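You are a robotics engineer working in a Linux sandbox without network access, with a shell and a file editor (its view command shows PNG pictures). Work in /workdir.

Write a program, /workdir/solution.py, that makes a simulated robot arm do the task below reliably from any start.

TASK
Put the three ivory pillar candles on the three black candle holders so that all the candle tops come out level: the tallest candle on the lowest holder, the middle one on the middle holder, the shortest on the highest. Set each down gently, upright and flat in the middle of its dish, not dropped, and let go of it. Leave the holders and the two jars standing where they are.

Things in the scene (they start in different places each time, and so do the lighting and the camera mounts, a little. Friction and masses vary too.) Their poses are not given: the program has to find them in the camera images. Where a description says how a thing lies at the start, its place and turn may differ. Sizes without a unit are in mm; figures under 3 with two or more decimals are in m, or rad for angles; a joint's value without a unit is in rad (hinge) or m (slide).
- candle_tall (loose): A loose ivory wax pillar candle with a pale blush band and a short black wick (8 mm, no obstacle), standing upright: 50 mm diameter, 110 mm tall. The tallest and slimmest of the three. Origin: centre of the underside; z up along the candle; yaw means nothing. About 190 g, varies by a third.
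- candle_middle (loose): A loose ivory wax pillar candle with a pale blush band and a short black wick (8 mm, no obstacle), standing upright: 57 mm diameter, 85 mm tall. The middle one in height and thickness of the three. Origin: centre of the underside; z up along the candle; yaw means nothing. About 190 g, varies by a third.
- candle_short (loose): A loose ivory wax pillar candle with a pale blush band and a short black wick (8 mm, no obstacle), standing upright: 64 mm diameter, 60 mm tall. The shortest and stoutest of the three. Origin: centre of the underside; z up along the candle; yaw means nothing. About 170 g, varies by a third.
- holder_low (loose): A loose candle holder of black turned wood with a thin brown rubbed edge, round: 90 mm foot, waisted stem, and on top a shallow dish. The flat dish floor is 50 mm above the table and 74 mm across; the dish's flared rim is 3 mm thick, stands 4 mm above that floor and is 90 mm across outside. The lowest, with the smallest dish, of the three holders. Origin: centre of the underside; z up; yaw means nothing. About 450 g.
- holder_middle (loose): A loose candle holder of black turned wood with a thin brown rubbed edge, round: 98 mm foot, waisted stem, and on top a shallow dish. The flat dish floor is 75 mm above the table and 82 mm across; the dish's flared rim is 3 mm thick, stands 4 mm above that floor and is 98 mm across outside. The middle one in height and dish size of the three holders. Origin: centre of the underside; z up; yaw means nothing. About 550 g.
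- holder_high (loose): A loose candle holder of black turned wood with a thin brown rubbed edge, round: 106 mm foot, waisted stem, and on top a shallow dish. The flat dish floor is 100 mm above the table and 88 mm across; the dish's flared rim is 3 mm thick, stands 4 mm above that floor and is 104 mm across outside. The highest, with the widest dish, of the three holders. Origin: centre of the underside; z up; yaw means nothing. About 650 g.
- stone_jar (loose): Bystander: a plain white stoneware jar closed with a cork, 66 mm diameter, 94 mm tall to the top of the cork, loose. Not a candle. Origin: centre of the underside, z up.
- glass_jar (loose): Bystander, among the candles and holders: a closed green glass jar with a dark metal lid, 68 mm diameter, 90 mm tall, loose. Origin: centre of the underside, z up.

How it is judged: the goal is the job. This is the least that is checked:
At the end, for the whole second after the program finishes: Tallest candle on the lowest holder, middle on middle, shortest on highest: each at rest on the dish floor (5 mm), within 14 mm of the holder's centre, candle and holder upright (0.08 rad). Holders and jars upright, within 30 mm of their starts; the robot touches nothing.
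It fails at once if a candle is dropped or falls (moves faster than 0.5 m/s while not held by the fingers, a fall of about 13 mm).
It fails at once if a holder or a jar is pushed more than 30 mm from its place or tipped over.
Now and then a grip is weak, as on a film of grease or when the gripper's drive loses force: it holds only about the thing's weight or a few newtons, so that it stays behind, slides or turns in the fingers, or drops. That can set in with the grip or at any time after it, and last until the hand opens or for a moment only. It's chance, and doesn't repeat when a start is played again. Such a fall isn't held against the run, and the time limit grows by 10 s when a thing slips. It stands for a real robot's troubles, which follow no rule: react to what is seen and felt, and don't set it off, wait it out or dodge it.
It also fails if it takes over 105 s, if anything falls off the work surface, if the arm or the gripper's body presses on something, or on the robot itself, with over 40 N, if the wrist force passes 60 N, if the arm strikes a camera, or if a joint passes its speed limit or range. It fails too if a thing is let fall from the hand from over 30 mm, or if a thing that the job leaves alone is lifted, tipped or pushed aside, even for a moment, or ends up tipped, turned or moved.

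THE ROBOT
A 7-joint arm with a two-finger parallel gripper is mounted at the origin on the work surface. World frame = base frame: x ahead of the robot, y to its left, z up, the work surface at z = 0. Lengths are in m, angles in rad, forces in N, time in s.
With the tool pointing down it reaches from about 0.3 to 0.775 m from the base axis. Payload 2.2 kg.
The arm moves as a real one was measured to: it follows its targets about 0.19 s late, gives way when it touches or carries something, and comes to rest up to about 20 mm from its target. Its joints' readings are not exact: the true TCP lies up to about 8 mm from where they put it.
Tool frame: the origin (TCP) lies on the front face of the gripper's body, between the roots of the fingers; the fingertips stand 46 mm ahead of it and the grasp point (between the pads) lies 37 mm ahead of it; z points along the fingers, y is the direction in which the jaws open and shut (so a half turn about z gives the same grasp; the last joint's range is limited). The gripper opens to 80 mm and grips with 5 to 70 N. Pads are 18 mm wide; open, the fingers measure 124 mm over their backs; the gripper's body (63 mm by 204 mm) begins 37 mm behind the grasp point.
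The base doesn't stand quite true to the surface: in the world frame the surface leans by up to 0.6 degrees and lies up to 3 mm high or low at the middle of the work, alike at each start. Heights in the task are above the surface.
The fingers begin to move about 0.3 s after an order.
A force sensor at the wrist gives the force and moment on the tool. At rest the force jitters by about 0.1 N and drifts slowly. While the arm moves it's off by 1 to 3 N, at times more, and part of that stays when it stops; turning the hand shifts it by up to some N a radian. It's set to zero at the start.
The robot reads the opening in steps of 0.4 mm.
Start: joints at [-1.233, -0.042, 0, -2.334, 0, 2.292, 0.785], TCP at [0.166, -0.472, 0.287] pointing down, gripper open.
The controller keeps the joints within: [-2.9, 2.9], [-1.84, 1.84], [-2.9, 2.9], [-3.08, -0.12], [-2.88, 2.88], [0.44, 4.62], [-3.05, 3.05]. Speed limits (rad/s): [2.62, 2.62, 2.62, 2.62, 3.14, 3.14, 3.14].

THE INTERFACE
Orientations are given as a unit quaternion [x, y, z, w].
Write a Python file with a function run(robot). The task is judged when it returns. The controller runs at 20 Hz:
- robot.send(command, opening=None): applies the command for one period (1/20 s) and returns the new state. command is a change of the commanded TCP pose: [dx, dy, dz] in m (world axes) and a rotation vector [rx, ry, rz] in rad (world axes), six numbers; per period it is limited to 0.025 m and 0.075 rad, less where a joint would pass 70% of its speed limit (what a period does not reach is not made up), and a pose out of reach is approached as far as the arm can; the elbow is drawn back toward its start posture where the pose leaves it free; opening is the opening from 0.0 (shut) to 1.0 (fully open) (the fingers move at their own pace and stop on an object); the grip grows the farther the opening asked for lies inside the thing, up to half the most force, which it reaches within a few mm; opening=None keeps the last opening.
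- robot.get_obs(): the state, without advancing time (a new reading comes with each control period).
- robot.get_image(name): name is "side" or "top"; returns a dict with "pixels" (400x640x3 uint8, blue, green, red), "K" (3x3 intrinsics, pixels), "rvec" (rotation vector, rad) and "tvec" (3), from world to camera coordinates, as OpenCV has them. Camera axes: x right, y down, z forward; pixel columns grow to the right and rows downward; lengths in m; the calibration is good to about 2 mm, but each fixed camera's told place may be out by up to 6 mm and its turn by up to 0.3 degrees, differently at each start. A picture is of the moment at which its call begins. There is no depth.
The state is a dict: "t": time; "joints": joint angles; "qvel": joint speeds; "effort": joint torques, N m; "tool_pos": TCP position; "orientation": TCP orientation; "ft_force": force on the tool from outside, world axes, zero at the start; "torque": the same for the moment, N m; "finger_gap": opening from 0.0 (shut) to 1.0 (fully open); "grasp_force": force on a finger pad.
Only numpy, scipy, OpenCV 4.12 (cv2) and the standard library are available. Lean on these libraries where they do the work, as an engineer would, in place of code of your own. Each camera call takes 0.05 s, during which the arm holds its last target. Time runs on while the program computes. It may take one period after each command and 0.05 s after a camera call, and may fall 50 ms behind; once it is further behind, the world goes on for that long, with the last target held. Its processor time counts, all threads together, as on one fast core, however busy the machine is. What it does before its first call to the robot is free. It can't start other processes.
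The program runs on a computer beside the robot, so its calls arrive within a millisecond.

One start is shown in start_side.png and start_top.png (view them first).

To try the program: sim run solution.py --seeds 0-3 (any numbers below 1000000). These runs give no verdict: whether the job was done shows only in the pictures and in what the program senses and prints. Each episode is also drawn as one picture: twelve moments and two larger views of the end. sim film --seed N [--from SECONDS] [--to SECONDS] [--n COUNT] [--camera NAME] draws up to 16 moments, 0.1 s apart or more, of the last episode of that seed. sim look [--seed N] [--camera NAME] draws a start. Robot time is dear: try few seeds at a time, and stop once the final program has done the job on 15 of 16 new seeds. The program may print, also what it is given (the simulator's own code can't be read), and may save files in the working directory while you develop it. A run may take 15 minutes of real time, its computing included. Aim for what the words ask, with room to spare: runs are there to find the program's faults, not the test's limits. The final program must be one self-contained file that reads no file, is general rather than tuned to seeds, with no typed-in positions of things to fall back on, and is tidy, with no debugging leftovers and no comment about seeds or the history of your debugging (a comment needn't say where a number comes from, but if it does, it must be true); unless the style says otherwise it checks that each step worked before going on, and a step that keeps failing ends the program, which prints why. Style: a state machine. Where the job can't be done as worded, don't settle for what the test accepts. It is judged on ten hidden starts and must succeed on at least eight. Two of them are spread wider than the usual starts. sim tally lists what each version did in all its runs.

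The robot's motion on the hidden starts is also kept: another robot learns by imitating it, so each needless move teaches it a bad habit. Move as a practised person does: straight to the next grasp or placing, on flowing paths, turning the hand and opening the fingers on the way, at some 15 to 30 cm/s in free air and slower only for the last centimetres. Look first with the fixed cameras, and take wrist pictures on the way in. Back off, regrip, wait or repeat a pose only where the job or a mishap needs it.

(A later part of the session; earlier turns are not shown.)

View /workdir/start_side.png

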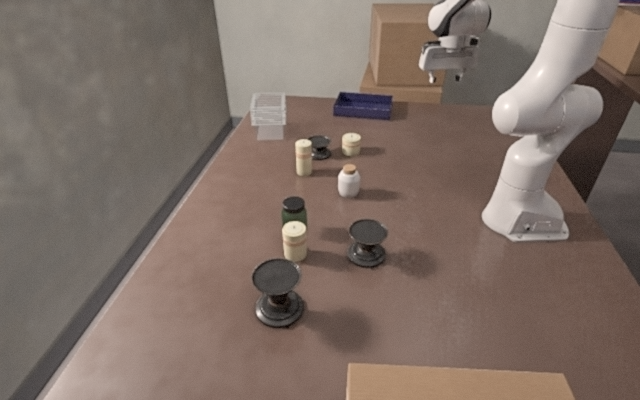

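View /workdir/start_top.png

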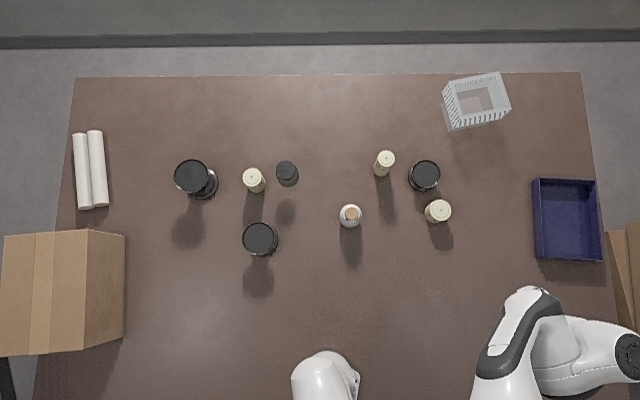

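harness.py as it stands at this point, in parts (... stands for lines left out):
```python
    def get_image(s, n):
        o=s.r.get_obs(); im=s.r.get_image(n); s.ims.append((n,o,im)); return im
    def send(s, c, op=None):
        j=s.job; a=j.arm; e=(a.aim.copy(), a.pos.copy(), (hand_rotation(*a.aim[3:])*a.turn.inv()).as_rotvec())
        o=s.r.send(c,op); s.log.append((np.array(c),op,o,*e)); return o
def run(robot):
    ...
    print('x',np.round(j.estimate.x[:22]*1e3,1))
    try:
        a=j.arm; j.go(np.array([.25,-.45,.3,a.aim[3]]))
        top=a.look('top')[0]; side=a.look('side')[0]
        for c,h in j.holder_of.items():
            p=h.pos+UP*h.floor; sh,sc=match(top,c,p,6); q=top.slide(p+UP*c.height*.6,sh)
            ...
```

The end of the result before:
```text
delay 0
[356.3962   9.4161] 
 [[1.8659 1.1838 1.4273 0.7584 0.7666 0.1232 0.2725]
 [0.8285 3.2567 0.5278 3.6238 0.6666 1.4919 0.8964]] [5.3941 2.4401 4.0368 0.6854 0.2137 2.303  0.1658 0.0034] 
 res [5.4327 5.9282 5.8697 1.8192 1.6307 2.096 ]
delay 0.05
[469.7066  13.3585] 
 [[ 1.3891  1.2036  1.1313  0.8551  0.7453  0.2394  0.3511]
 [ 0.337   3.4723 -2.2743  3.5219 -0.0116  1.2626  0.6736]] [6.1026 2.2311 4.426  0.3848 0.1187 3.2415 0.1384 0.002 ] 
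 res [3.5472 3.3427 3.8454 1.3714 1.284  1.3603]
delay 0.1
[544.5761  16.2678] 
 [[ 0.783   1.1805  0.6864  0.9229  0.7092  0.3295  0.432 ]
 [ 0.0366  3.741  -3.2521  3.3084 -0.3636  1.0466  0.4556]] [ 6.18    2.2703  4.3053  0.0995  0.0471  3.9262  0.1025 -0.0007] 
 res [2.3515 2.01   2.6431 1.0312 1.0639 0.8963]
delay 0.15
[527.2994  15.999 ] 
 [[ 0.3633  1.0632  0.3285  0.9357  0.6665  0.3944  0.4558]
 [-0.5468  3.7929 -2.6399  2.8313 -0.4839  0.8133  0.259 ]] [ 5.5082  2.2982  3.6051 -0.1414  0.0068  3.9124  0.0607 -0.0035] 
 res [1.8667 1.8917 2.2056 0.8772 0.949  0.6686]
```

```bash
cd /workdir; sed -i '/^for dl in/,$d' id2.py; cat >> id2.py <<'E'
if __name__=='__main__':
  for dl in(.125,.175,.225):
    D=prep(dl);print('delay',dl);fit(least_squares(fit,[400,15],x_scale=[100,5],args=(D,)).x,D,1)
    J,Jf,tau,v,a,e=D
    for cols in ([*range(7),15,19],[*range(7),8,10,12,13,15,19],[*range(7),8,10,12,13,14,15,16,19]):
      K=np.diag([40.,30,50,25,35,25,10])+Jf.transpose(0,2,1)@np.diag([500]*3+[15]*3)@Jf
      X=np.concatenate([J@np.linalg.solve(K,tau[:,:,cols]),J@v[...,None]],2)*W[:,None];Y=e*W
      b=np.linalg.lstsq(X.reshape(-1,X.shape[2]),Y.ravel(),rcond=None)[0];print('   ',b,(Y-X@b).std(0)*1e3)
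E
python3 id2.py
```

```text
delay 0.125
[562.2529  16.8437] 
 [[ 0.554   1.1477  0.4808  0.9355  0.6895  0.3579  0.462 ]
 [-0.2483  3.8542 -3.1222  3.1669 -0.4539  0.9643  0.3489]] [ 6.0381  2.4717  3.911  -0.0412  0.0192  4.1202  0.0823 -0.002 ] 
 res [2.0481 1.8734 2.3516 0.9354 1.0013 0.7387]
    [-0.7642  1.908  -0.8002  1.4319  0.3985  0.4985  0.4513  6.809   3.4526  0.099 ] [3.3798 2.6842 3.1371 1.1871 1.1877 0.6661]
    [0.4517 1.0488 0.157  0.925  0.6079 0.3576 0.4188 3.8817 2.9944 1.0377 0.3849 6.7837 3.7068 0.0801] [2.186  1.928  2.6025 0.9469 1.022  0.8097]
    [0.4553 1.0757 0.1611 0.8811 0.6144 0.3542 0.4202 3.7801 3.1257 0.9824 0.3842 4.8018 2.8063 1.8622 3.7084 0.0801] [2.0781 1.85   2.3274 0.9027 0.974  0.8021]
delay 0.175
[499.0053  15.128 ] 
 [[ 0.2656  1.0175  0.2121  0.9125  0.6474  0.4048  0.452 ]
 [-0.8741  3.6938 -2.1841  2.5788 -0.5     0.7394  0.1794]] [ 5.012   2.2573  3.3542 -0.2283 -0.0002  3.7898  0.0383 -0.0047] 
 res [1.7808 1.9291 2.1572 0.8618 0.9344 0.6179]
    [-1.0122  1.8945 -0.9498  1.3854  0.3544  0.5169  0.4007  2.9858  3.5206  0.0534] [2.993  2.6985 2.9211 1.1983 1.0739 1.1476]
    [ 0.1185  1.0103 -0.0548  0.9339  0.5575  0.3984  0.44    3.9124  2.6789  0.7835  0.2445  2.9868  3.7587  0.0358] [1.7838 1.9833 2.352  0.8667 0.9192 1.1047]
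    [ 0.1101  1.0169 -0.0427  0.9192  0.563   0.4046  0.4404  3.8826  2.7071  0.747   0.2429  1.0883  3.4145 -0.5476  3.7772  0.0358] [1.8523 1.9629 2.2487 0.8635 0.9244 1.1059]
delay 0.225
[450.9397  14.1841] 
 [[ 0.1672  0.9246  0.0346  0.8695  0.6414  0.4207  0.4363]
 [-1.4686  3.5195 -1.2296  2.1466 -0.6975  0.5777  0.0824]] [ 4.2746  0.8285  4.1007 -0.3879 -0.0011  3.3757 -0.0083 -0.0058] 
 res [1.8281 2.016  2.1711 0.8865 0.9523 0.6591]
    [-1.1313  1.8601 -0.9957  1.3116  0.3338  0.5043  0.3626  1.0804  3.4256  0.0053] [3.09   2.8291 2.8683 1.2157 1.0448 1.4636]
    [-0.0793  0.9793 -0.1531  0.9161  0.5308  0.4133  0.4396  3.8924  2.392   0.5566  0.1626  1.0849  3.6738 -0.0111] [2.1675 2.2121 2.2745 0.8548 0.921  1.3407]
    [-0.0834  0.9714 -0.15    0.9318  0.5292  0.4185  0.4393  3.9163  2.3415  0.566   0.162  -1.9413  3.0532 -1.0193  3.6904 -0.0111] [2.0061 2.171  2.3852 0.8841 0.9565 1.335 ]
```

```bash
cd /workdir; python3 - <<'E'
s=open('solution.py').read()
a=s.index('class Arm:');b=s.index('    def screens(self)')
s=s[:a]+'''class Arm:
    """Makes the soft, lagging arm follow a pose (x, y, z, yaw) in the corrected world frame.

    The arm is taken as a delay followed by springs. Each command is led by what the springs
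    need for friction, inertia and load; a slow integrator trims away the rest.
    """
    DELAY, LAG, MASS, LOAD = 0.15, 0.08, 7.0, 3.5
    JOINT_STIFFNESS = np.diag([40.0, 30, 50, 25, 35, 25, 10])
    TOOL_STIFFNESS = np.diag([500.0] * 3 + [15.0] * 3)
    FRICTION = np.array([0.6, 1.05, 0.3, 0.92, 0.6, 0.36, 0.42])
    DAMPING = np.array([0.0, 3.9, 0.0, 3.0, 0.0, 1.0, 0.38])
    TRIM_GAIN = np.array([1.6] * 3 + [2.2] * 3)
    TRIM_LIMIT = np.array([0.02] * 3 + [0.06] * 3)

    def __init__(self, robot, estimate):
        self.robot, self.estimate = robot, estimate
        self.joint_error, self.trim, self.slip = np.zeros(7), np.zeros(6), np.zeros(7)
        self.opening, self.loaded = 1.0, False
        self.read()
        self.sent_pos, self.sent_turn = self.pos, self.turn
        jaws = self.turn.as_matrix()[:, 1]
        self.aim = np.append(self.pos, (bearing(jaws) - bearing(self.pos)) % -(2 * np.pi) + bearing(self.pos))
        self.history, self.error = deque(maxlen=8), np.zeros(6)

    def read(self):
        state = self.robot.get_obs()
        self.time, self.joints = state["t"], np.asarray(state["joints"])
        self.frames = link_frames(self.joints)
        self.jacobian = jacobian(self.frames, state["tool_pos"])
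        self.misread = self.jacobian @ self.joint_error
        self.pos = state["tool_pos"] + self.misread[:3]
        self.turn = Rotation.from_rotvec(self.misread[3:]) * Rotation.from_quat(state["orientation"])
        self.force, self.squeeze = np.asarray(state["ft_force"]), state["grasp_force"]
        self.gap = state["finger_gap"] * FULL_OPENING

    def look(self, name):
        """A picture; the arm's readings are left as they were at that moment."""
        self.read()
        return View(name, self.robot.get_image(name), self.estimate.x[Estimate.CAMERA[name]])

    def step(self, aim, speed=np.zeros(4), acceleration=np.zeros(4), trimming=True):
        def twist(rate):
            return np.r_[rate[:3], 0, 0, rate[3]]

        self.joint_error += 0.25 * (self.estimate.x[Estimate.JOINTS] - self.joint_error)
        self.read()
        self.aim = aim
        self.history.append(np.append(self.time, aim))
        times, *columns = np.transpose(self.history)
        due = np.array([np.interp(self.time - self.DELAY, times, column) for column in columns])
        self.error = np.r_[due[:3] - self.pos, (hand_rotation(due[3]) * self.turn.inv()).as_rotvec()]
        if trimming:
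            self.trim = np.clip(self.trim + self.TRIM_GAIN * PERIOD * self.error, -self.TRIM_LIMIT, self.TRIM_LIMIT)
        joint_speed = np.linalg.lstsq(self.jacobian, twist(speed), rcond=None)[0]
        self.slip = np.clip(self.slip + joint_speed * PERIOD / 0.002, -1, 1)
        flange = jacobian(self.frames, self.frames[6, :3, 3] + 0.107 * self.frames[6, :3, 2])
        wrist = jacobian(self.frames, self.frames[5, :3, 3])[:3, :4]
        torque = self.FRICTION * self.slip + self.DAMPING * joint_speed + self.loaded * self.LOAD * self.jacobian[2]
        torque[:4] += self.MASS * acceleration[:3] @ wrist
        give = self.jacobian @ np.linalg.solve(self.JOINT_STIFFNESS + flange.T @ self.TOOL_STIFFNESS @ flange, torque)
        lead = twist(self.LAG * speed) + give + self.trim - self.misread
        move = aim[:3] + lead[:3] - self.sent_pos
        spin = (Rotation.from_rotvec(lead[3:]) * hand_rotation(aim[3]) * self.sent_turn.inv()).as_rotvec()
        move *= min(1, 0.024 / (np.linalg.norm(move) + 1e-12))
        spin *= min(1, 0.072 / (np.linalg.norm(spin) + 1e-12))
        self.sent_pos, self.sent_turn = self.sent_pos + move, Rotation.from_rotvec(spin) * self.sent_turn
        self.robot.send(np.r_[move, spin], self.opening)
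        self.read()

    def follow(self, path, t, pace=1.0):
        """One period along a path, at its time t; pace is the rate of the path's clock."""
        before, now, after = path(t - PERIOD), path(t), path(t + PERIOD)
        self.step(now, pace * (after - before) / (2 * PERIOD), pace ** 2 * (after - 2 * now + before) / PERIOD ** 2)

    def hold(self, trimming=False):
        self.step(self.aim, trimming=trimming)

'''+s[b:]
s=s.replace("import itertools\n","import itertools\nfrom collections import deque\n")
s=s.replace('self.arm.look("top")[0], self.arm.look("side")[0]','self.arm.look("top"), self.arm.look("side")').replace('arm.look("side")[0]','arm.look("side")')
s=s.replace("self.arm.clock()","self.arm.time").replace('see_wrist(*arm.look("top"))','see_wrist(arm.look("top"), arm.joints)')
s=s.replace("0.28, 0.22, 1.0, 0.55","0.28, 0.20, 0.9, 0.65")
s=s.replace("""        arm.read(arm.robot.get_obs())
        pos, screens = arm.pos + arm.turn.apply(self.hang), others + arm.screens()
        view = arm.look("side")
""","""        view = arm.look("side")
        pos, screens = arm.pos + arm.turn.apply(self.hang), others + arm.screens()
""")
a=s.index('    def travel(');b=s.index('    def go(')
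s=s[:a]+'''    def travel(self, path, goal, gate):
        """Follow a path to a goal that the pictures taken on the way refine; yields the path's time.

        The descent eases off if the hand is not in line when it comes down to gate above the goal.
        """
        arm = self.arm
        arm.read()
        glances = [max(path.cross.end - 1.2, path.cross.start + 0.3), path.cross.end - 0.25]
        t, pace, last, rest, deadline = 0.0, 1.0, arm.time, arm.force, arm.time + path.end + 5.0
        while True:
            if glances and t > glances[0]:
                glances.pop(0)
                ok = self.estimate.see_wrist(arm.look("top"), arm.joints)
                if not ok:
                    print("         wrist not seen")
            pending = goal() - path.goal
            path.goal += 0.25 * pending
            off = np.linalg.norm(arm.error[:2] + pending[:2])
            near = t > path.sink.start and gate < arm.aim[2] - path.goal[2] < gate + 0.025
            pace += 0.3 * ((np.clip((0.007 - off) / 0.003, 0, 1) if near else 1.0) - pace)
            arm.read()
            t, last = t + pace * min(arm.time - last, 3 * PERIOD), arm.time
            arm.follow(path, t, pace)
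            self.bumped = np.linalg.norm(arm.force - rest) > BUMP_FORCE or arm.time > deadline
            yield t

'''+s[b:]
s=s.replace("""            if t > path.end - 0.2:
                arm.opening = 0.0
        return self.grip
""","""            if t > path.end - 0.1:
                arm.opening = 0.0
            if t > path.end:
                return self.grip
""")
s=s.replace("arm.step(gain=0.5)","arm.hold(trimming=arm.squeeze < 0.5)").replace('arm.state["grasp_force"]','arm.squeeze')
a=s.index('        checked = False');b=s.index('    def release(')
s=s[:a]+'''        path.creep = TOUCH_SPEED
        arm.loaded, checked = True, False
        self.path, self.motion = path, self.travel(path, goal, gate=0.0)
        for t in self.motion:
            if self.dropped() or self.bumped:
                return self.recover
            if not checked and t > path.cross.end - 0.6:
                checked, self.slid = True, self.slide_seen(others)
            if t > path.end - 0.1:
                return self.lower

    def lower(self):
        """Sink slowly until the dish takes the candle's weight."""
        arm = self.arm
        forces = [arm.force[2]]
        for _ in self.motion:
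            height = arm.pos[2] - (self.path.goal[2] - TOUCH_GAP - self.slid)
            if self.dropped():
                return self.recover
            if arm.force[2] - np.median(forces) > TOUCH_FORCE:
                print(f"         touch {height * 1000:+.1f} mm from the expected height")
                arm.aim[2] = arm.pos[2]
                return self.release
            if height < -0.025 or self.bumped:
                raise Failure(f"felt no dish under the {self.candle.name}")
            forces.append(arm.force[2])

'''+s[b:]
s=s.replace("""        arm.opening, deadline = 1.0, arm.time + 2.5""","""        arm.opening, arm.loaded, deadline = 1.0, False, arm.time + 2.5""")
s=s.replace("""        self.end = max(self.cross.end, self.sink.end)
""","""        self.end = max(self.cross.end, self.sink.end)
        self.creep = 0.0
""").replace("""self.sink(t)
        return pose""","""self.sink(t)
        pose[2] -= self.creep * 0.05 * np.logaddexp(0, (t - self.end + 0.15) / 0.05)
        return pose""")
s=s.replace("0.010, 0.025, 3.0","0.014, 0.025, 3.0")
open('solution.py','w').write(s)
h=open('harness.py').read()
h=h.replace("a.look('top')[0]; side=a.look('side')[0]","a.look('top'); side=a.look('side')").replace("(a.aim.copy(), a.pos.copy(), (hand_rotation(*a.aim[3:])*a.turn.inv()).as_rotvec())","(a.aim.copy(), a.aim[:3]-a.error[:3], a.error[3:])")
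open('harness.py','w').write(h)
E
mkdir -p old; mv data/run_* old/; cat solution.py harness.py > dev.py; sim run dev.py --seeds 0; python3 lg.py 0 0 9
```

```text
seed 0: ran (29.28 s, 0.43 s of it while the program computed)
  peaks (forces smoothed over 0.04 s; joint_speed as a share of its limit): {'wrist_N': 5.14, 'joint_speed': 0.43}
  printed:
      0.0 s  survey
      0.1 s  choose
      0.1 s  reach
      4.2 s  grip
      4.7 s  carry
             held 0.5309464335441589 [-7.6  2.1]
      7.2 s  lower
             touch +2.1 mm from the expected height
      7.7 s  release
      8.1 s  choose
      8.1 s  reach
     11.1 s  grip
     11.6 s  carry
             held 0.6357327103614807 [-1.  -0.1]
     14.3 s  lower
             touch +3.1 mm from the expected height
     14.8 s  release
     15.3 s  choose
     15.3 s  reach
     18.9 s  grip
     19.6 s  carry
             held 0.6449731588363647 [-1.5 -2.5]
     23.4 s  lower
             touch +5.8 mm from the expected height
     23.9 s  release
     24.4 s  choose
     24.4 s  withdraw
    x [-5.5  0.5 -5.5  2.3 -0.8 -1.7 -0.  -1.   2.6  1.7  0.1  2.9 -1.1  0.7
      0.5  0.8  2.2  0.8  1.2 -0.3 -0.9  0. ]
    FINAL tall candle [3. 4.] 0.77
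    FINAL middle candle [0.5 1. ] 0.78
    FINAL short candle [-6.4 -3.4] 0.81
seed 0 drawn, picture: /workdir/pics/film_25_0.png
1 run
[[ 519.9 -319.3   48.7]
 [ 518.9 -148.2   73.8]
 [ 483.6   43.6   98.8]
 [ 519.9 -319.3   -1.3]
 [ 519.2 -148.6   -1.2]
 [ 484.4   42.7   -1.2]
 [ 389.2 -264.9   -1.4]
 [ 640.0 -141.6   -1.2]]
 0.49  165.6 -471.6  285.0 -2.80 | e  -0.0  -0.0  -0.0 | -0.3 -0.1  0.0 | c   0.1   0.5   0.1 | F  -0.1   0.1  -0.1 | 1.0 80.0 0.0
 0.54  165.7 -471.5  285.0 -2.80 | e  -0.0  -0.0  -0.0 | -0.3 -0.1  0.0 | c   0.6   3.2   0.5 | F  -0.0   0.0  -0.0 | 1.0 80.0 0.0
 0.59  165.9 -471.0  285.0 -2.80 | e  -0.0  -0.0   0.0 | -0.3 -0.1 -0.0 | c   1.0   6.0   1.2 | F  -0.2   0.2  -0.1 | 1.0 80.0 0.0
 0.64  166.5 -469.8  285.0 -2.80 | e  -0.0   0.0  -0.0 | -0.3 -0.1  0.0 | c   2.8   4.2   0.1 | F  -0.0  -0.1   0.5 | 1.0 80.0 0.0
 0.69  167.6 -467.5  285.0 -2.80 | e  -0.1   0.0  -0.1 | -0.3 -0.1  0.0 | c   2.3   5.3   0.2 | F  -0.6  -0.3   0.2 | 1.0 80.0 0.0
 0.74  169.3 -464.0  285.0 -2.80 | e  -0.3   0.0  -0.6 | -0.3 -0.1  0.0 | c   2.8   7.0   0.4 | F  -0.8  -0.6  -0.2 | 1.0 80.0 0.0
 0.79  171.7 -459.2  285.0 -2.80 | e  -0.6  -0.1  -1.5 | -0.3 -0.1 -0.0 | c   3.4   8.4   0.4 | F  -0.8  -0.4  -0.3 | 1.0 80.0 0.0
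 0.84  174.8 -452.9  285.0 -2.79 | e  -0.7  -0.4  -2.4 | -0.3 -0.1 -0.1 | c   4.0   9.8   0.5 | F  -0.7  -1.3  -0.1 | 1.0 80.0 0.0
 0.89  178.6 -445.2  285.0 -2.79 | e  -0.7  -0.6  -3.3 | -0.2 -0.1 -0.1 | c   4.6  11.0   0.6 | F  -0.9  -1.4  -0.8 | 1.0 80.0 0.0
 0.94  183.0 -436.1  285.0 -2.79 | e  -0.4  -0.8  -4.0 | -0.2 -0.1 -0.1 | c   4.9  11.8   0.6 | F  -1.1  -1.8  -0.7 | 1.0 80.0 0.0
 0.99  188.1 -425.8  285.0 -2.78 | e   0.1  -0.9  -4.4 | -0.2 -0.1 -0.1 | c   5.1  12.4   0.6 | F  -0.6  -0.6  -0.6 | 1.0 80.0 0.0
 1.04  193.6 -414.4  285.0 -2.78 | e   0.7  -0.9  -4.4 | -0.2 -0.1 -0.1 | c   5.2  12.6   0.5 | F  -0.5  -0.4   0.2 | 1.0 80.0 0.0
 1.09  199.5 -402.3  285.0 -2.77 | e   1.4  -0.8  -4.0 | -0.2 -0.1 -0.1 | c   5.2  12.3   0.4 | F  -0.6  -0.7  -0.2 | 1.0 80.0 0.0
 1.14  205.7 -389.8  285.0 -2.76 | e   2.2  -0.5  -3.3 | -0.2 -0.1 -0.1 | c   5.2  11.9   0.2 | F  -0.2  -0.1  -0.2 | 1.0 80.0 0.0
 1.19  211.8 -377.3  285.0 -2.76 | e   2.8  -0.3  -2.4 | -0.1 -0.0 -0.1 | c   5.6  12.2   0.1 | F  -0.0  -0.4  -0.2 | 1.0 80.0 0.0
 1.24  218.0 -364.7  285.0 -2.75 | e   3.2   0.0  -1.3 | -0.1 -0.0 -0.0 | c   5.7  12.2   0.0 | F  -0.8   0.4  -0.2 | 1.0 80.0 0.0
 1.29  224.1 -352.1  285.0 -2.75 | e   3.4   0.3  -0.2 | -0.1  0.0 -0.0 | c   5.7  12.2  -0.1 | F  -1.1  -0.6  -0.0 | 1.0 80.0 0.0
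 1.34  230.3 -339.5  285.0 -2.74 | e   3.3   0.6   0.9 |  0.0  0.1  0.0 | c   5.7  12.2  -0.2 | F  -0.6   0.3  -1.0 | 1.0 80.0 0.0
 1.39  236.5 -327.0  285.0 -2.73 | e   3.1   1.0   1.7 |  0.1  0.1  0.0 | c   5.7  12.2  -0.2 | F  -0.3   0.7  -0.4 | 1.0 80.0 0.0
 1.44  242.6 -314.4  285.0 -2.73 | e   2.9   1.3   2.3 |  0.2  0.2  0.0 | c   5.6  12.4  -0.1 | F  -0.2  -0.9  -0.2 | 1.0 80.0 0.0
 1.49  248.8 -301.8  285.0 -2.72 | e   2.5   1.6   2.6 |  0.3  0.2  0.1 | c   5.5  12.5  -0.0 | F   0.0   0.5   0.1 | 1.0 80.0 0.0
 1.54  254.9 -289.2  285.0 -2.71 | e   2.1   1.8   2.8 |  0.4  0.2  0.1 | c   5.5  12.4  -0.0 | F  -0.6   0.7  -0.2 | 1.0 80.0 0.0
 1.59  261.1 -276.7  285.0 -2.71 | e   1.6   1.9   2.7 |  0.5  0.3  0.1 | c   5.9  11.9  -0.3 | F  -0.6   0.7   0.4 | 1.0 80.0 0.0
 1.64  267.3 -264.1  285.0 -2.70 | e   1.2   1.9   2.5 |  0.6  0.3  0.1 | c   5.9  11.9  -0.3 | F   0.3  -0.0   1.1 | 1.0 80.0 0.0
 1.69  273.4 -251.5  285.0 -2.70 | e   0.7   1.9   2.1 |  0.6  0.4  0.1 | c   6.0  11.9  -0.3 | F  -0.5  -0.4  -0.6 | 1.0 80.0 0.0
 1.74  279.6 -239.0  285.0 -2.69 | e   0.2   1.9   1.8 |  0.5  0.3  0.1 | c   6.1  11.9  -0.3 | F   0.0   0.3  -0.0 | 1.0 80.0 0.0
 1.79  285.7 -226.4  285.0 -2.68 | e  -0.3   1.8   1.5 |  0.5  0.3  0.1 | c   6.2  11.9  -0.3 | F  -1.2   0.4  -0.6 | 1.0 80.0 0.0
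 1.84  291.9 -213.8  285.0 -2.68 | e  -0.7   1.6   1.2 |  0.4  0.3  0.1 | c   6.2  11.9  -0.3 | F  -0.3  -0.1  -0.4 | 1.0 80.0 0.0
 1.89  298.0 -201.2  285.0 -2.67 | e  -1.1   1.4   1.1 |  0.4  0.2  0.1 | c   6.3  11.9  -0.3 | F   0.5   0.1   0.1 | 1.0 80.0 0.0
 1.94  304.2 -188.7  285.0 -2.67 | e  -1.4   1.2   0.9 |  0.4  0.2  0.1 | c   6.4  12.0  -0.3 | F   0.6  -0.1  -0.5 | 1.0 80.0 0.0
 1.99  310.4 -176.1  285.0 -2.66 | e  -1.6   0.9   0.8 |  0.3  0.2  0.1 | c   6.4  12.0  -0.3 | F  -0.2   0.3  -0.1 | 1.0 80.0 0.0
 2.04  316.5 -163.5  285.0 -2.65 | e  -1.7   0.6   0.8 |  0.3  0.2  0.1 | c   6.5  12.0  -0.3 | F   0.3   0.1  -0.4 | 1.0 80.0 0.0
 2.09  322.7 -150.9  285.0 -2.65 | e  -1.8   0.3   0.7 |  0.3  0.1  0.1 | c   6.5  12.1  -0.2 | F  -0.4   0.1  -0.4 | 1.0 80.0 0.0
 2.14  328.8 -138.4  285.0 -2.64 | e  -1.9  -0.0   0.6 |  0.3  0.1  0.1 | c   6.6  12.1  -0.2 | F  -1.0   0.7  -0.1 | 1.0 80.0 0.0
 2.19  335.0 -125.8  285.0 -2.63 | e  -1.9  -0.3   0.6 |  0.2  0.1  0.1 | c   6.6  12.2  -0.2 | F  -0.8  -0.1  -0.1 | 1.0 80.0 0.0
 2.24  341.1 -113.2  285.0 -2.63 | e  -2.0  -0.6   0.4 |  0.2  0.1  0.1 | c   7.9  11.9   0.7 | F   0.1  -0.6   0.4 | 1.0 80.0 0.0
 2.29  347.3 -100.7  285.0 -2.62 | e  -2.6  -0.7  -0.2 |  0.2  0.1  0.1 | c   9.8  11.7   1.9 | F   0.2   0.5  -0.0 | 1.0 80.0 0.0
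 2.34  353.5  -88.1  285.0 -2.62 | e  -3.7  -0.8  -1.0 |  0.2  0.0  0.2 | c   8.5  12.1  -1.5 | F  -0.1   0.6  -1.0 | 1.0 80.0 0.0
 2.39  359.6  -75.5  285.0 -2.61 | e  -5.0  -1.0  -1.4 |  0.3  0.0  0.2 | c  10.1  12.0  -3.3 | F  -1.2  -0.5  -1.1 | 1.0 80.0 0.0
 2.44  365.8  -62.9  285.0 -2.60 | e  -5.9  -1.4  -0.9 |  0.4  0.1  0.2 | c   7.0  12.9  -0.5 | F  -0.8   0.7  -0.9 | 1.0 80.0 0.0
 2.49  371.9  -50.4  284.9 -2.60 | e  -6.1  -1.9   0.1 |  0.5  0.2  0.1 | c   7.3  12.7  -1.9 | F  -1.5  -0.2  -0.5 | 1.0 80.0 0.0
 2.54  378.1  -37.8  284.5 -2.59 | e  -5.6  -2.4   1.1 |  0.5  0.3  0.1 | c   8.1  12.4  -3.3 | F  -1.8  -0.3   0.3 | 1.0 80.0 0.0
 2.59  384.3  -25.2  283.3 -2.59 | e  -4.8  -2.8   1.6 |  0.5  0.3  0.1 | c   7.0  13.0  -3.7 | F  -1.1  -0.2   0.2 | 1.0 80.0 0.0
 2.69  395.6   -0.0  278.4 -2.57 | e  -3.3  -3.2   1.4 |  0.2 -0.1  0.0 | c   9.9  20.2  -8.3 | F  -0.3   0.8   0.0 | 1.0 80.0 0.0
 2.74  401.1   12.6  274.3 -2.57 | e  -2.5  -3.3   1.1 |  0.0 -0.2  0.0 | c   9.0  19.0  -9.3 | F  -0.2   1.1  -0.8 | 1.0 80.0 0.0
 2.79  406.6   25.2  269.0 -2.56 | e  -2.2  -4.6   1.5 | -0.2 -0.3  0.0 | c   6.4  13.3  -8.0 | F  -0.5  -0.7   0.0 | 1.0 80.0 0.0
 2.84  412.3   37.8  262.7 -2.55 | e  -2.0  -6.5   1.1 | -0.4 -0.3  0.1 | c   6.5  13.0  -8.9 | F  -0.7  -1.2   0.9 | 1.0 80.0 0.0
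 2.89  418.1   50.4  255.2 -2.55 | e  -0.8  -7.1   1.0 | -0.6 -0.2  0.3 | c   6.6  12.3  -9.7 | F  -0.4  -1.4   1.2 | 1.0 80.0 0.0
 2.94  423.9   63.0  246.8 -2.54 | e   0.4  -6.3   0.7 | -0.7 -0.1  0.3 | c   6.6  13.8 -10.2 | F   0.5   0.6   0.5 | 1.0 80.0 0.0
 2.99  429.8   75.6  237.6 -2.54 | e   1.2  -5.3   0.3 | -0.6 -0.0  0.3 | c   6.5  13.9 -10.4 | F  -0.7  -1.3   0.5 | 1.0 80.0 0.0
 3.04  435.7   88.2  227.9 -2.53 | e   1.7  -4.5   0.0 | -0.1 -0.1  0.1 | c   6.5  13.9 -10.3 | F  -0.7   0.1   1.3 | 1.0 80.0 0.0
 3.09  441.7  100.8  217.9 -2.52 | e   2.0  -3.8  -0.1 |  0.4 -0.1 -0.1 | c   6.4  13.1 -10.2 | F  -0.5   1.5   0.5 | 1.0 80.0 0.0
 3.14  447.7  113.3  207.9 -2.52 | e   2.2  -2.9  -0.0 |  0.7 -0.1 -0.2 | c   5.7  12.0 -10.7 | F  -0.7   0.1   0.1 | 1.0 80.0 0.0
 3.19  453.5  125.6  197.9 -2.51 | e   2.5  -1.9   0.3 |  0.8 -0.0 -0.3 | c   4.7  11.8 -10.6 | F  -0.7  -0.8   0.4 | 1.0 80.0 0.0
 3.24  459.0  137.1  187.9 -2.51 | e   2.8  -1.0   0.7 |  0.8  0.0 -0.4 | c   4.0   9.9 -10.4 | F  -0.1  -0.2   0.3 | 1.0 80.0 0.0
 3.29  464.0  147.6  177.9 -2.50 | e   3.0   0.1   1.0 |  0.5  0.1 -0.4 | c   3.2   8.3 -10.2 | F  -0.2   0.3  -0.3 | 1.0 80.0 0.0
 3.34  468.5  156.9  167.9 -2.50 | e   3.2   1.2   1.2 |  0.1  0.0 -0.3 | c   2.4   6.1 -10.0 | F  -0.2  -0.1  -0.3 | 1.0 80.0 0.0
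 3.39  472.3  164.9  157.9 -2.49 | e   3.3   2.1   1.1 | -0.3 -0.0 -0.2 | c   1.5   4.7  -9.8 | F  -0.9   0.6   0.5 | 1.0 80.0 0.0
 3.44  475.4  171.5  147.9 -2.49 | e   3.5   2.7   0.6 | -0.7 -0.1 -0.1 | c   0.7   3.6  -9.6 | F  -0.4   1.0   1.0 | 1.0 80.0 0.0
 3.49  477.9  176.6  137.9 -2.49 | e   3.5   2.8  -0.2 | -1.1 -0.3  0.1 | c   0.1   2.3  -9.2 | F  -0.0   1.6  -0.4 | 1.0 80.0 0.0
 3.54  479.7  180.3  127.9 -2.48 | e   3.5   2.6  -1.3 | -1.3 -0.4  0.2 | c  -0.3   1.3  -8.0 | F   0.4   0.6  -1.1 | 1.0 80.0 0.0
 3.64  481.7  183.7  110.2 -2.48 | e   2.8   1.9  -3.9 | -1.4 -0.7  0.3 | c  -1.1   0.1 -11.7 | F  -0.6   0.5  -1.8 | 1.0 80.0 0.0
 3.69  482.2  184.1  102.1 -2.48 | e   2.2   1.8  -4.9 | -1.3 -0.8  0.3 | c  -0.4  -0.5  -5.4 | F  -0.6   0.3  -0.7 | 1.0 80.0 0.0
 3.74  482.5  184.1   94.8 -2.48 | e   1.4   2.7  -5.9 | -1.2 -0.9  0.2 | c  -0.3  -0.2  -4.3 | F  -0.7   0.3  -0.5 | 1.0 80.0 0.0
 3.79  482.6  184.0   88.5 -2.48 | e   0.6   2.5  -5.6 | -1.0 -0.9  0.1 | c  -0.2  -0.4  -3.4 | F  -0.4  -0.1  -0.2 | 1.0 80.0 0.0
 3.84  482.6  183.9   83.2 -2.48 | e   0.1   2.6  -5.4 | -0.8 -0.9  0.1 | c  -0.3  -0.8  -2.4 | F  -0.3   0.3  -0.4 | 1.0 80.0 0.0
 3.89  482.7  183.8   79.0 -2.48 | e  -0.4   2.6  -5.0 | -0.5 -0.8  0.0 | c  -0.3  -0.7  -1.5 | F  -0.4   0.3  -1.1 | 1.0 80.0 0.0
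 3.94  482.7  183.7   76.0 -2.48 | e  -0.7   2.5  -4.6 | -0.3 -0.7 -0.0 | c  -0.3  -0.6  -0.7 | F  -1.0   0.6  -1.3 | 1.0 80.0 0.0
 3.99  482.8  183.7   73.9 -2.48 | e  -0.9   2.3  -4.0 | -0.1 -0.6 -0.1 | c  -0.3  -0.6  -0.2 | F  -0.8   0.8  -0.3 | 1.0 80.0 0.0
 4.04  482.8  183.7   72.7 -2.48 | e  -1.1   2.0  -3.5 |  0.1 -0.6 -0.1 | c  -0.3  -0.4   0.1 | F  -0.5   0.6  -0.1 | 1.0 80.0 0.2
 4.09  482.8  183.6   72.2 -2.48 | e  -1.1   1.6  -3.0 |  0.3 -0.5 -0.1 | c  -0.3  -0.3   0.0 | F  -0.5   0.5  -0.4 | 1.0 80.0 0.1
 4.14  482.8  183.6   72.1 -2.48 | e  -0.9   1.4  -2.3 |  0.4 -0.3 -0.2 | c  -0.2  -0.2  -0.3 | F  -0.7  -0.2  -0.4 | 0.0 80.0 0.0
 4.19  482.8  183.6   72.1 -2.48 | e  -0.7   1.1  -1.7 |  0.5 -0.2 -0.3 | c  -0.0  -0.1  -0.1 | F  -0.7   0.1  -0.2 | 0.0 80.0 0.0
 4.24  482.8  183.6   72.1 -2.48 | e  -0.5   1.0  -1.5 |  0.7 -0.1 -0.3 | c   0.0  -0.1   0.1 | F  -0.5   0.2   0.1 | 0.0 80.0 0.0
 4.29  482.8  183.6   72.1 -2.48 | e  -0.2   0.8  -1.6 |  0.7  0.0 -0.4 | c   0.0  -0.1   0.1 | F  -0.7   0.3  -0.3 | 0.0 80.0 0.0
 4.34  482.8  183.6   72.1 -2.48 | e   0.0   0.6  -1.8 |  0.8  0.1 -0.4 | c   0.0  -0.1   0.1 | F  -0.7   0.1  -0.4 | 0.0 80.0 0.0
 4.39  482.8  183.6   72.1 -2.48 | e   0.3   0.4  -2.0 |  0.9  0.2 -0.4 | c  -0.0  -0.0   0.2 | F  -0.8   0.2  -0.4 | 0.0 80.0 0.0
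 4.44  482.8  183.6   72.1 -2.48 | e   0.6   0.1  -2.1 |  0.9  0.3 -0.4 | c  -0.0  -0.0   0.2 | F   0.1   0.5  -0.4 | 0.0 77.7 0.2
 4.49  482.8  183.6   72.1 -2.48 | e   0.8   0.1  -2.2 |  0.9  0.4 -0.2 | c  -0.1  -0.0   0.2 | F  -0.4   0.5  -0.6 | 0.0 74.0 0.2
 4.54  482.8  183.6   72.1 -2.48 | e   1.0   0.2  -2.2 |  0.8  0.4 -0.0 | c  -0.1  -0.0   0.2 | F  -0.3   0.4  -0.3 | 0.0 69.1 0.2
 4.59  482.8  183.6   72.1 -2.48 | e   1.1   0.4  -2.3 |  0.8  0.4  0.2 | c  -0.1  -0.0   0.2 | F  -0.1   0.4  -0.4 | 0.0 64.3 0.2
 4.64  482.8  183.6   72.1 -2.48 | e   1.2   0.7  -2.3 |  0.7  0.4  0.4 | c  -0.1  -0.1   0.2 | F  -0.8  -0.7   2.8 | 0.0 63.1 35.0
 4.69  482.8  183.6   72.1 -2.48 | e   1.2   0.9  -2.3 |  0.6  0.4  0.7 | c   0.0  -0.0   0.0 | F  -1.1  -0.6   2.7 | 0.0 63.1 35.0
 4.74  482.8  183.6   72.1 -2.48 | e   1.3   1.0  -2.3 |  0.6  0.4  0.9 | c   1.4   0.3   5.4 | F  -1.0  -0.4   2.6 | 0.0 63.1 35.0
 4.79  482.8  183.6   72.1 -2.48 | e   1.4   1.0  -2.3 |  0.5  0.3  1.1 | c  -0.7  -0.6   2.6 | F  -1.0  -0.4   0.9 | 0.0 63.1 35.0
 4.84  482.8  183.6   72.5 -2.48 | e   1.5   1.0  -2.3 |  0.4  0.3  1.2 | c  -2.2  -1.5   5.8 | F  -0.6   0.0  -1.1 | 0.0 63.1 35.0
 4.89  482.8  183.6   73.5 -2.48 | e   1.6   1.1  -2.2 |  0.4  0.3  1.2 | c  -3.2  -2.0   6.7 | F  -0.7  -0.0  -2.7 | 0.0 63.1 35.0
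 4.94  482.8  183.6   75.3 -2.48 | e   1.7   1.2  -2.0 |  0.3  0.2  1.2 | c  -3.0  -1.9   5.0 | F  -0.8   0.4  -2.8 | 0.0 63.1 35.0
 4.99  482.8  183.6   78.0 -2.48 | e   2.0   1.5  -1.7 |  0.2  0.2  1.1 | c  -1.0  -0.5   5.7 | F  -0.1   0.5  -3.0 | 0.0 63.1 35.0
 5.04  482.8  183.6   81.9 -2.48 | e   2.7   1.5  -1.1 | -0.1  0.3  0.9 | c  -0.7  -0.4   6.7 | F  -0.4  -0.2  -3.2 | 0.0 63.1 35.0
 5.09  482.8  183.6   86.9 -2.48 | e   3.2   1.0  -0.4 | -0.3  0.3  0.6 | c  -0.8  -0.3   7.6 | F  -0.8   0.2  -3.7 | 0.0 63.1 35.0
 5.14  482.8  183.6   93.0 -2.48 | e   3.3   0.2   0.5 | -0.4  0.3  0.2 | c  -0.8  -0.3   8.4 | F  -1.5  -0.5  -4.5 | 0.0 63.1 35.0
 5.19  482.8  183.6  100.3 -2.48 | e   3.1  -0.6   1.2 | -0.5  0.3 -0.0 | c  -0.8  -0.2   9.1 | F  -1.0  -1.1  -3.3 | 0.0 63.1 35.0
 5.24  482.8  183.6  108.5 -2.48 | e   2.9  -1.2   2.0 | -0.5  0.2 -0.2 | c  -0.7  -0.1   9.4 | F  -0.3  -0.7  -3.1 | 0.0 63.1 35.0
 5.29  482.8  183.6  117.5 -2.48 | e   2.7  -1.6   2.7 | -0.4  0.2 -0.3 | c  -0.6  -0.0   9.6 | F  -0.2  -0.4  -3.4 | 0.0 63.1 35.0
 5.34  482.8  183.6  127.1 -2.48 | e   2.4  -1.7   3.3 | -0.3  0.1 -0.4 | c  -0.5   0.1   9.3 | F  -0.7   0.1  -2.7 | 0.0 63.1 35.0
 5.39  482.8  183.6  137.1 -2.48 | e   2.1  -1.6   3.9 | -0.3  0.0 -0.5 | c  -0.4   0.1   8.9 | F  -0.9   0.7  -3.4 | 0.0 63.1 35.0
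 5.44  482.8  183.6  147.1 -2.48 | e   1.8  -1.4   4.4 | -0.2 -0.0 -0.5 | c  -0.2   0.2   8.5 | F  -0.9   0.1  -2.2 | 0.0 63.1 35.0
 5.49  482.8  183.6  156.9 -2.48 | e   1.5  -1.2   4.9 | -0.1 -0.0 -0.5 | c  -0.1   0.2   7.5 | F  -0.7  -0.3  -1.9 | 0.0 63.1 35.0
 5.54  482.8  183.6  166.2 -2.48 | e   1.2  -1.1   5.2 | -0.1 -0.1 -0.5 | c   0.0   0.3   6.5 | F  -0.6   0.3  -1.8 | 0.0 63.1 35.0
 5.59  482.8  183.6  174.8 -2.48 | e   0.9  -1.1   5.4 | -0.1 -0.1 -0.5 | c   0.1   0.3   5.5 | F  -1.5   0.7  -1.6 | 0.0 63.1 35.0
 5.64  482.8  183.6  182.5 -2.48 | e   0.5  -1.3   5.4 | -0.1 -0.0 -0.4 | c   0.2   0.3   4.5 | F  -1.2   0.2  -1.9 | 0.0 63.1 35.0
 5.69  482.8  183.6  189.1 -2.48 | e   0.1  -1.6   5.3 | -0.1  0.0 -0.4 | c   0.9   0.5   3.5 | F  -0.4   0.1  -1.0 | 0.0 63.1 35.0
 5.74  482.8  183.6  194.6 -2.48 | e  -0.3  -2.1   4.9 | -0.1  0.1 -0.3 | c   1.2  -0.9   2.5 | F  -0.2  -0.3  -1.0 | 0.0 63.1 35.0
 5.79  482.8  183.2  199.0 -2.48 | e  -0.7  -2.5   4.5 | -0.1  0.1 -0.3 | c   0.3  -2.7   1.6 | F  -0.4  -0.6  -1.3 | 0.0 63.1 35.0
 5.84  482.9  182.0  202.3 -2.48 | e  -1.0  -2.8   3.9 | -0.1  0.2 -0.2 | c  -0.6  -4.2   0.8 | F  -0.1  -0.1  -1.8 | 0.0 63.1 35.0
 5.89  482.9  179.7  204.5 -2.48 | e  -1.2  -2.8   3.2 | -0.1  0.2 -0.2 | c   0.3  -5.4   0.5 | F  -0.5  -0.0  -1.2 | 0.0 63.1 35.0
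 5.94  482.9  175.9  205.8 -2.48 | e  -1.3  -2.7   2.4 | -0.1  0.3 -0.1 | c   0.3  -7.1   0.2 | F  -0.2   0.9  -1.6 | 0.0 63.1 35.0
 5.99  483.0  170.6  206.4 -2.48 | e  -1.5  -2.4   1.5 | -0.2  0.3 -0.1 | c   0.4  -7.8   0.1 | F  -0.3   1.9  -1.7 | 0.0 63.1 35.0
 6.04  483.0  163.7  206.6 -2.48 | e  -1.7  -2.1   0.6 | -0.2  0.4 -0.1 | c   0.6  -8.9   0.3 | F  -0.4   1.3  -1.7 | 0.0 63.1 35.0
 6.14  483.2  145.3  206.6 -2.49 | e  -2.0  -2.0  -1.1 | -0.1  0.3 -0.1 | c  -0.6 -21.4   0.9 | F  -1.0   0.5  -2.1 | 0.0 63.1 35.0
 6.19  483.3  134.2  206.6 -2.49 | e  -2.1  -1.7  -1.7 | -0.1  0.2 -0.1 | c  -0.2 -11.3   0.3 | F  -0.7   0.6  -2.2 | 0.0 63.1 35.0
 6.24  483.4  122.4  206.6 -2.49 | e  -2.0   0.6  -2.0 |  0.0  0.1 -0.1 | c  -0.1 -11.2   0.3 | F  -1.4   1.9  -2.4 | 0.0 63.1 35.0
 6.29  483.5  110.1  206.6 -2.49 | e  -2.0   1.9  -2.2 |  0.0 -0.1 -0.2 | c   0.1 -10.5   0.2 | F  -1.5   0.7  -1.9 | 0.0 63.1 35.0
 6.39  483.7   86.4  206.6 -2.49 | e  -1.9   3.2  -2.1 |  0.0 -0.3 -0.4 | c   0.5 -18.2  -0.1 | F  -0.6  -0.8  -2.6 | 0.0 63.1 35.0
 6.44  483.8   76.0  206.6 -2.49 | e  -1.8   3.2  -1.7 |  0.0 -0.4 -0.4 | c   0.5  -7.5  -0.1 | F  -0.9   0.0  -2.8 | 0.0 63.1 35.0
 6.49  483.8   66.8  206.6 -2.49 | e  -1.6   3.5  -1.2 |  0.0 -0.4 -0.3 | c   0.5  -6.2  -0.1 | F  -1.4   0.2  -3.0 | 0.0 63.1 35.0
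 6.54  483.9   59.1  206.6 -2.49 | e  -1.6   4.6  -0.7 | -0.0 -0.4 -0.4 | c   0.5  -5.0  -0.2 | F  -1.3  -0.9  -2.2 | 0.0 63.1 35.0
 6.59  483.9   53.0  206.6 -2.49 | e  -1.6   4.6  -0.2 | -0.0 -0.5 -0.4 | c   0.5  -3.7  -0.2 | F  -0.9  -0.9  -2.7 | 0.0 63.1 35.0
 6.64  484.0   48.6  206.6 -2.49 | e  -1.7   4.1   0.1 | -0.0 -0.5 -0.3 | c   0.4  -2.6  -0.2 | F  -0.4  -1.0  -2.0 | 0.0 63.1 35.0
 6.74  484.0   43.9  206.3 -2.49 | e  -1.6   2.7   0.5 | -0.0 -0.5 -0.2 | c   1.4  -2.4  -5.5 | F  -0.7  -1.0  -2.1 | 0.0 63.1 35.0
 6.79  484.1   43.1  205.4 -2.49 | e  -1.5   2.2   0.5 | -0.0 -0.4 -0.1 | c   3.4  -0.8  -7.8 | F  -0.8  -0.9  -2.1 | 0.0 63.1 35.0
 6.84  484.1   43.0  203.6 -2.49 | e  -1.5   1.2   0.5 | -0.0 -0.4 -0.1 | c   0.7  -1.4  -4.2 | F  -0.4  -0.4  -2.0 | 0.0 63.1 35.0
 6.89  484.1   43.0  200.9 -2.49 | e  -1.5   1.8   0.3 | -0.0 -0.3  0.0 | c   0.5  -0.6  -4.0 | F  -0.6  -0.1  -1.0 | 0.0 63.1 35.0
 6.94  484.1   43.0  197.4 -2.49 | e  -1.7   1.6   0.3 | -0.0 -0.2  0.1 | c   0.5  -0.2  -3.4 | F  -0.7   0.3  -1.3 | 0.0 63.1 35.0
 6.99  484.1   43.0  193.6 -2.49 | e  -1.8   1.2   0.4 | -0.0 -0.1  0.1 | c   0.4  -0.2  -2.4 | F  -0.4   0.2  -1.5 | 0.0 63.1 35.0
 7.04  484.1   43.0  189.8 -2.49 | e  -1.8   0.9   0.6 | -0.1  0.0  0.2 | c   0.2   0.2  -1.9 | F  -0.7  -0.0  -1.7 | 0.0 63.1 35.0
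 7.09  484.1   43.0  186.6 -2.49 | e  -1.8   0.5   0.8 | -0.1  0.1  0.2 | c  -0.0   0.2  -1.6 | F  -1.1   0.6  -1.9 | 0.0 63.1 35.0
 7.14  484.1   43.0  184.0 -2.49 | e  -1.7   0.1   1.0 | -0.1  0.2  0.3 | c  -0.1   0.1  -1.3 | F  -0.7   0.5  -1.6 | 0.0 63.1 35.0
 7.19  484.1   43.0  182.0 -2.49 | e  -1.5  -0.4   1.1 | -0.1  0.2  0.3 | c  -0.2   0.0  -1.2 | F  -0.3   0.4  -2.0 | 0.0 63.1 35.0
 7.24  484.1   43.0  180.5 -2.49 | e  -1.3  -0.9   1.0 | -0.1  0.1  0.4 | c  -0.2   0.1  -1.7 | F  -0.1   0.4  -3.0 | 0.0 63.1 35.0
 7.29  484.1   43.0  179.3 -2.49 | e  -1.3  -1.4   0.6 | -0.1  0.1  0.4 | c  -0.1   0.1  -1.9 | F  -0.8   0.0  -2.8 | 0.0 63.1 35.0
 7.34  484.1   43.0  178.1 -2.49 | e  -1.3  -1.8   0.2 | -0.1 -0.0  0.4 | c   0.1   0.2  -1.3 | F  -0.2  -0.3  -2.5 | 0.0 63.1 35.0
 7.39  484.1   43.0  176.8 -2.49 | e  -1.4  -2.0  -0.4 | -0.1 -0.1  0.4 | c   0.1   0.2  -1.2 | F  -0.6   0.1  -1.8 | 0.0 63.1 35.0
 7.44  484.1   43.0  175.6 -2.49 | e  -1.4  -2.2  -0.8 | -0.1 -0.1  0.4 | c   0.1   0.2  -1.2 | F  -0.7   0.2  -2.5 | 0.0 63.1 35.0
 7.49  484.1   43.0  174.4 -2.49 | e  -1.4  -2.2  -1.0 | -0.1 -0.1  0.4 | c   0.1   0.2  -1.2 | F  -0.4   0.2  -2.0 | 0.0 63.1 35.0
 7.54  484.1   43.0  173.1 -2.49 | e  -1.3  -2.3  -0.9 | -0.1 -0.1  0.3 | c   0.1   0.2  -1.2 | F  -0.2   0.7  -2.2 | 0.0 63.1 35.0
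 7.59  484.1   43.0  171.9 -2.49 | e  -1.2  -2.2  -0.8 | -0.1 -0.1  0.3 | c   0.1   0.2  -1.2 | F  -0.4   0.2  -2.3 | 0.0 63.1 35.0
 7.64  484.1   43.0  170.6 -2.49 | e  -1.2  -2.2  -0.6 | -0.1 -0.1  0.3 | c   0.1   0.2  -1.2 | F  -0.4   0.2  -2.3 | 0.0 63.1 35.0
 7.69  484.1   43.0  169.4 -2.49 | e  -1.1  -2.0  -0.4 | -0.1 -0.1  0.2 | c   0.1   0.2  -1.2 | F  -1.3   0.8   0.9 | 0.0 63.1 35.0
 7.74  484.1   43.0  171.7 -2.49 | e  -1.0  -1.8  -0.2 | -0.1 -0.0  0.2 | c  -2.0  -0.1   0.1 | F  -1.0   0.1   1.4 | 1.0 63.1 35.0
 7.79  484.1   43.0  171.7 -2.49 | e  -0.7  -1.6   0.9 | -0.0  0.1  0.1 | c  -0.0   0.0   0.0 | F  -0.4   0.2   0.4 | 1.0 63.1 35.0
 7.84  484.1   43.0  171.7 -2.49 | e  -0.5  -1.5   2.2 | -0.0  0.1  0.1 | c   0.0   0.0   0.0 | F  -0.7   0.0   0.8 | 1.0 63.1 35.0
 7.89  484.1   43.0  171.7 -2.49 | e  -0.5  -1.5  -0.2 | -0.0  0.1  0.1 | c  -0.0  -0.0   0.0 | F  -0.6   0.1   0.9 | 1.0 63.1 35.0
 7.94  484.1   43.0  171.7 -2.49 | e  -0.5  -1.5  -0.2 | -0.0  0.1  0.1 | c  -0.0  -0.0   0.0 | F  -0.7   0.2   0.8 | 1.0 63.1 35.0
 7.99  484.1   43.0  171.7 -2.49 | e  -0.5  -1.5  -0.2 |  0.0  0.1  0.1 | c  -0.0  -0.0   0.0 | F  -0.8  -0.0   0.8 | 1.0 63.1 35.0
 8.04  484.1   43.0  171.7 -2.49 | e  -0.5  -1.5  -0.2 |  0.0  0.1  0.1 | c  -0.0  -0.0   0.0 | F  -0.4   0.5  -0.0 | 1.0 65.0 0.0
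 8.09  484.1   43.0  171.7 -2.49 | e  -0.5  -1.4  -0.2 |  0.0  0.1  0.0 | c   0.0  -0.0   0.0 | F  -0.3   0.6   0.1 | 1.0 69.1 0.0
 8.14  484.1   43.0  171.7 -2.49 | e  -0.6  -1.3  -0.4 |  0.0  0.1  0.0 | c  -0.0  -0.0   0.0 | F  -0.5   0.3   0.2 | 1.0 74.0 0.0
 8.19  484.1   43.0  171.7 -2.49 | e  -0.7  -1.1  -0.6 |  0.0  0.1  0.0 | c  -0.0   0.1   0.6 | F  -0.3   0.4   0.1 | 1.0 77.7 0.0
 8.24  484.1   43.0  171.8 -2.49 | e  -0.7  -1.1  -0.7 |  0.0  0.1 -0.0 | c  -0.8  -0.0   3.4 | F  -0.5   0.3   0.2 | 1.0 79.2 0.0
 8.29  484.1   43.0  172.3 -2.49 | e  -0.8  -1.0  -0.9 |  0.0  0.1 -0.0 | c  -2.7  -0.2   7.3 | F  -0.5   0.3  -0.1 | 1.0 79.6 0.0
 8.34  484.1   43.0  173.7 -2.49 | e  -0.8  -1.0  -0.9 |  0.1  0.1 -0.0 | c  -0.9  -0.0   5.6 | F  -0.6   0.3   0.2 | 1.0 80.0 0.0
 8.39  484.1   43.0  176.1 -2.49 | e  -0.8  -1.0  -1.0 |  0.1  0.1 -0.0 | c   0.1   0.1   5.3 | F  -0.7   0.0  -0.3 | 1.0 80.0 0.0
 8.44  484.1   43.0  179.6 -2.49 | e  -0.7  -0.9  -1.4 |  0.1  0.1 -0.0 | c   0.2   0.1   6.1 | F  -0.8   0.1  -0.6 | 1.0 80.0 0.0
 8.49  484.1   43.0  184.2 -2.49 | e  -0.6  -0.8  -1.9 |  0.1  0.1 -0.0 | c   0.3   0.1   6.7 | F  -0.3   0.2  -0.7 | 1.0 80.0 0.0
 8.54  484.1   43.0  189.8 -2.49 | e  -0.5  -0.8  -2.4 |  0.1  0.2 -0.0 | c   0.6  -0.2   6.8 | F  -0.4   0.3  -1.1 | 1.0 80.0 0.0
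 8.59  484.1   43.0  196.2 -2.49 | e  -0.7  -0.9  -2.8 |  0.1  0.1 -0.0 | c   1.0   0.3   6.5 | F  -0.8   0.1  -1.5 | 1.0 80.0 0.0
 8.64  484.1   43.0  202.8 -2.49 | e  -0.9  -1.0  -3.2 |  0.2  0.1 -0.0 | c   1.2   0.3   5.6 | F  -0.9  -0.8  -1.0 | 1.0 80.0 0.0
 8.69  484.1   43.0  209.3 -2.49 | e  -0.9  -1.2  -3.2 |  0.2  0.0 -0.1 | c  -0.0   0.2   4.4 | F  -0.9  -0.1  -0.7 | 1.0 80.0 0.0
 8.74  484.1   43.0  215.3 -2.49 | e  -0.5  -1.3  -2.9 |  0.3 -0.1 -0.1 | c   0.2   0.2   3.4 | F  -0.0   0.1  -0.0 | 1.0 80.0 0.0
 8.79  484.1   43.0  220.3 -2.49 | e   0.2  -1.2  -2.5 |  0.3 -0.1 -0.1 | c   0.2   0.2   2.4 | F   0.2   0.1   0.0 | 1.0 80.0 0.0
 8.84  484.1   43.0  224.3 -2.49 | e   0.9  -1.1  -1.9 |  0.3 -0.0 -0.1 | c   0.3   0.2   1.4 | F  -0.7   0.2   0.0 | 1.0 80.0 0.0
 8.89  484.1   43.0  227.1 -2.49 | e   1.5  -0.9  -1.2 |  0.3  0.0 -0.1 | c   0.7   0.7   0.7 | F  -0.7  -0.3   0.4 | 1.0 80.0 0.0
 8.94  484.2   43.1  228.9 -2.49 | e   1.8  -0.6  -0.7 |  0.2  0.1 -0.1 | c   1.5   1.5   0.2 | F  -1.1  -0.3   0.5 | 1.0 80.0 0.0
 8.99  484.7   43.5  229.7 -2.49 | e   1.9  -0.3  -0.2 |  0.2  0.2 -0.1 | c   3.1   2.3  -1.1 | F  -0.8  -0.4   1.0 | 1.0 80.0 0.0
```

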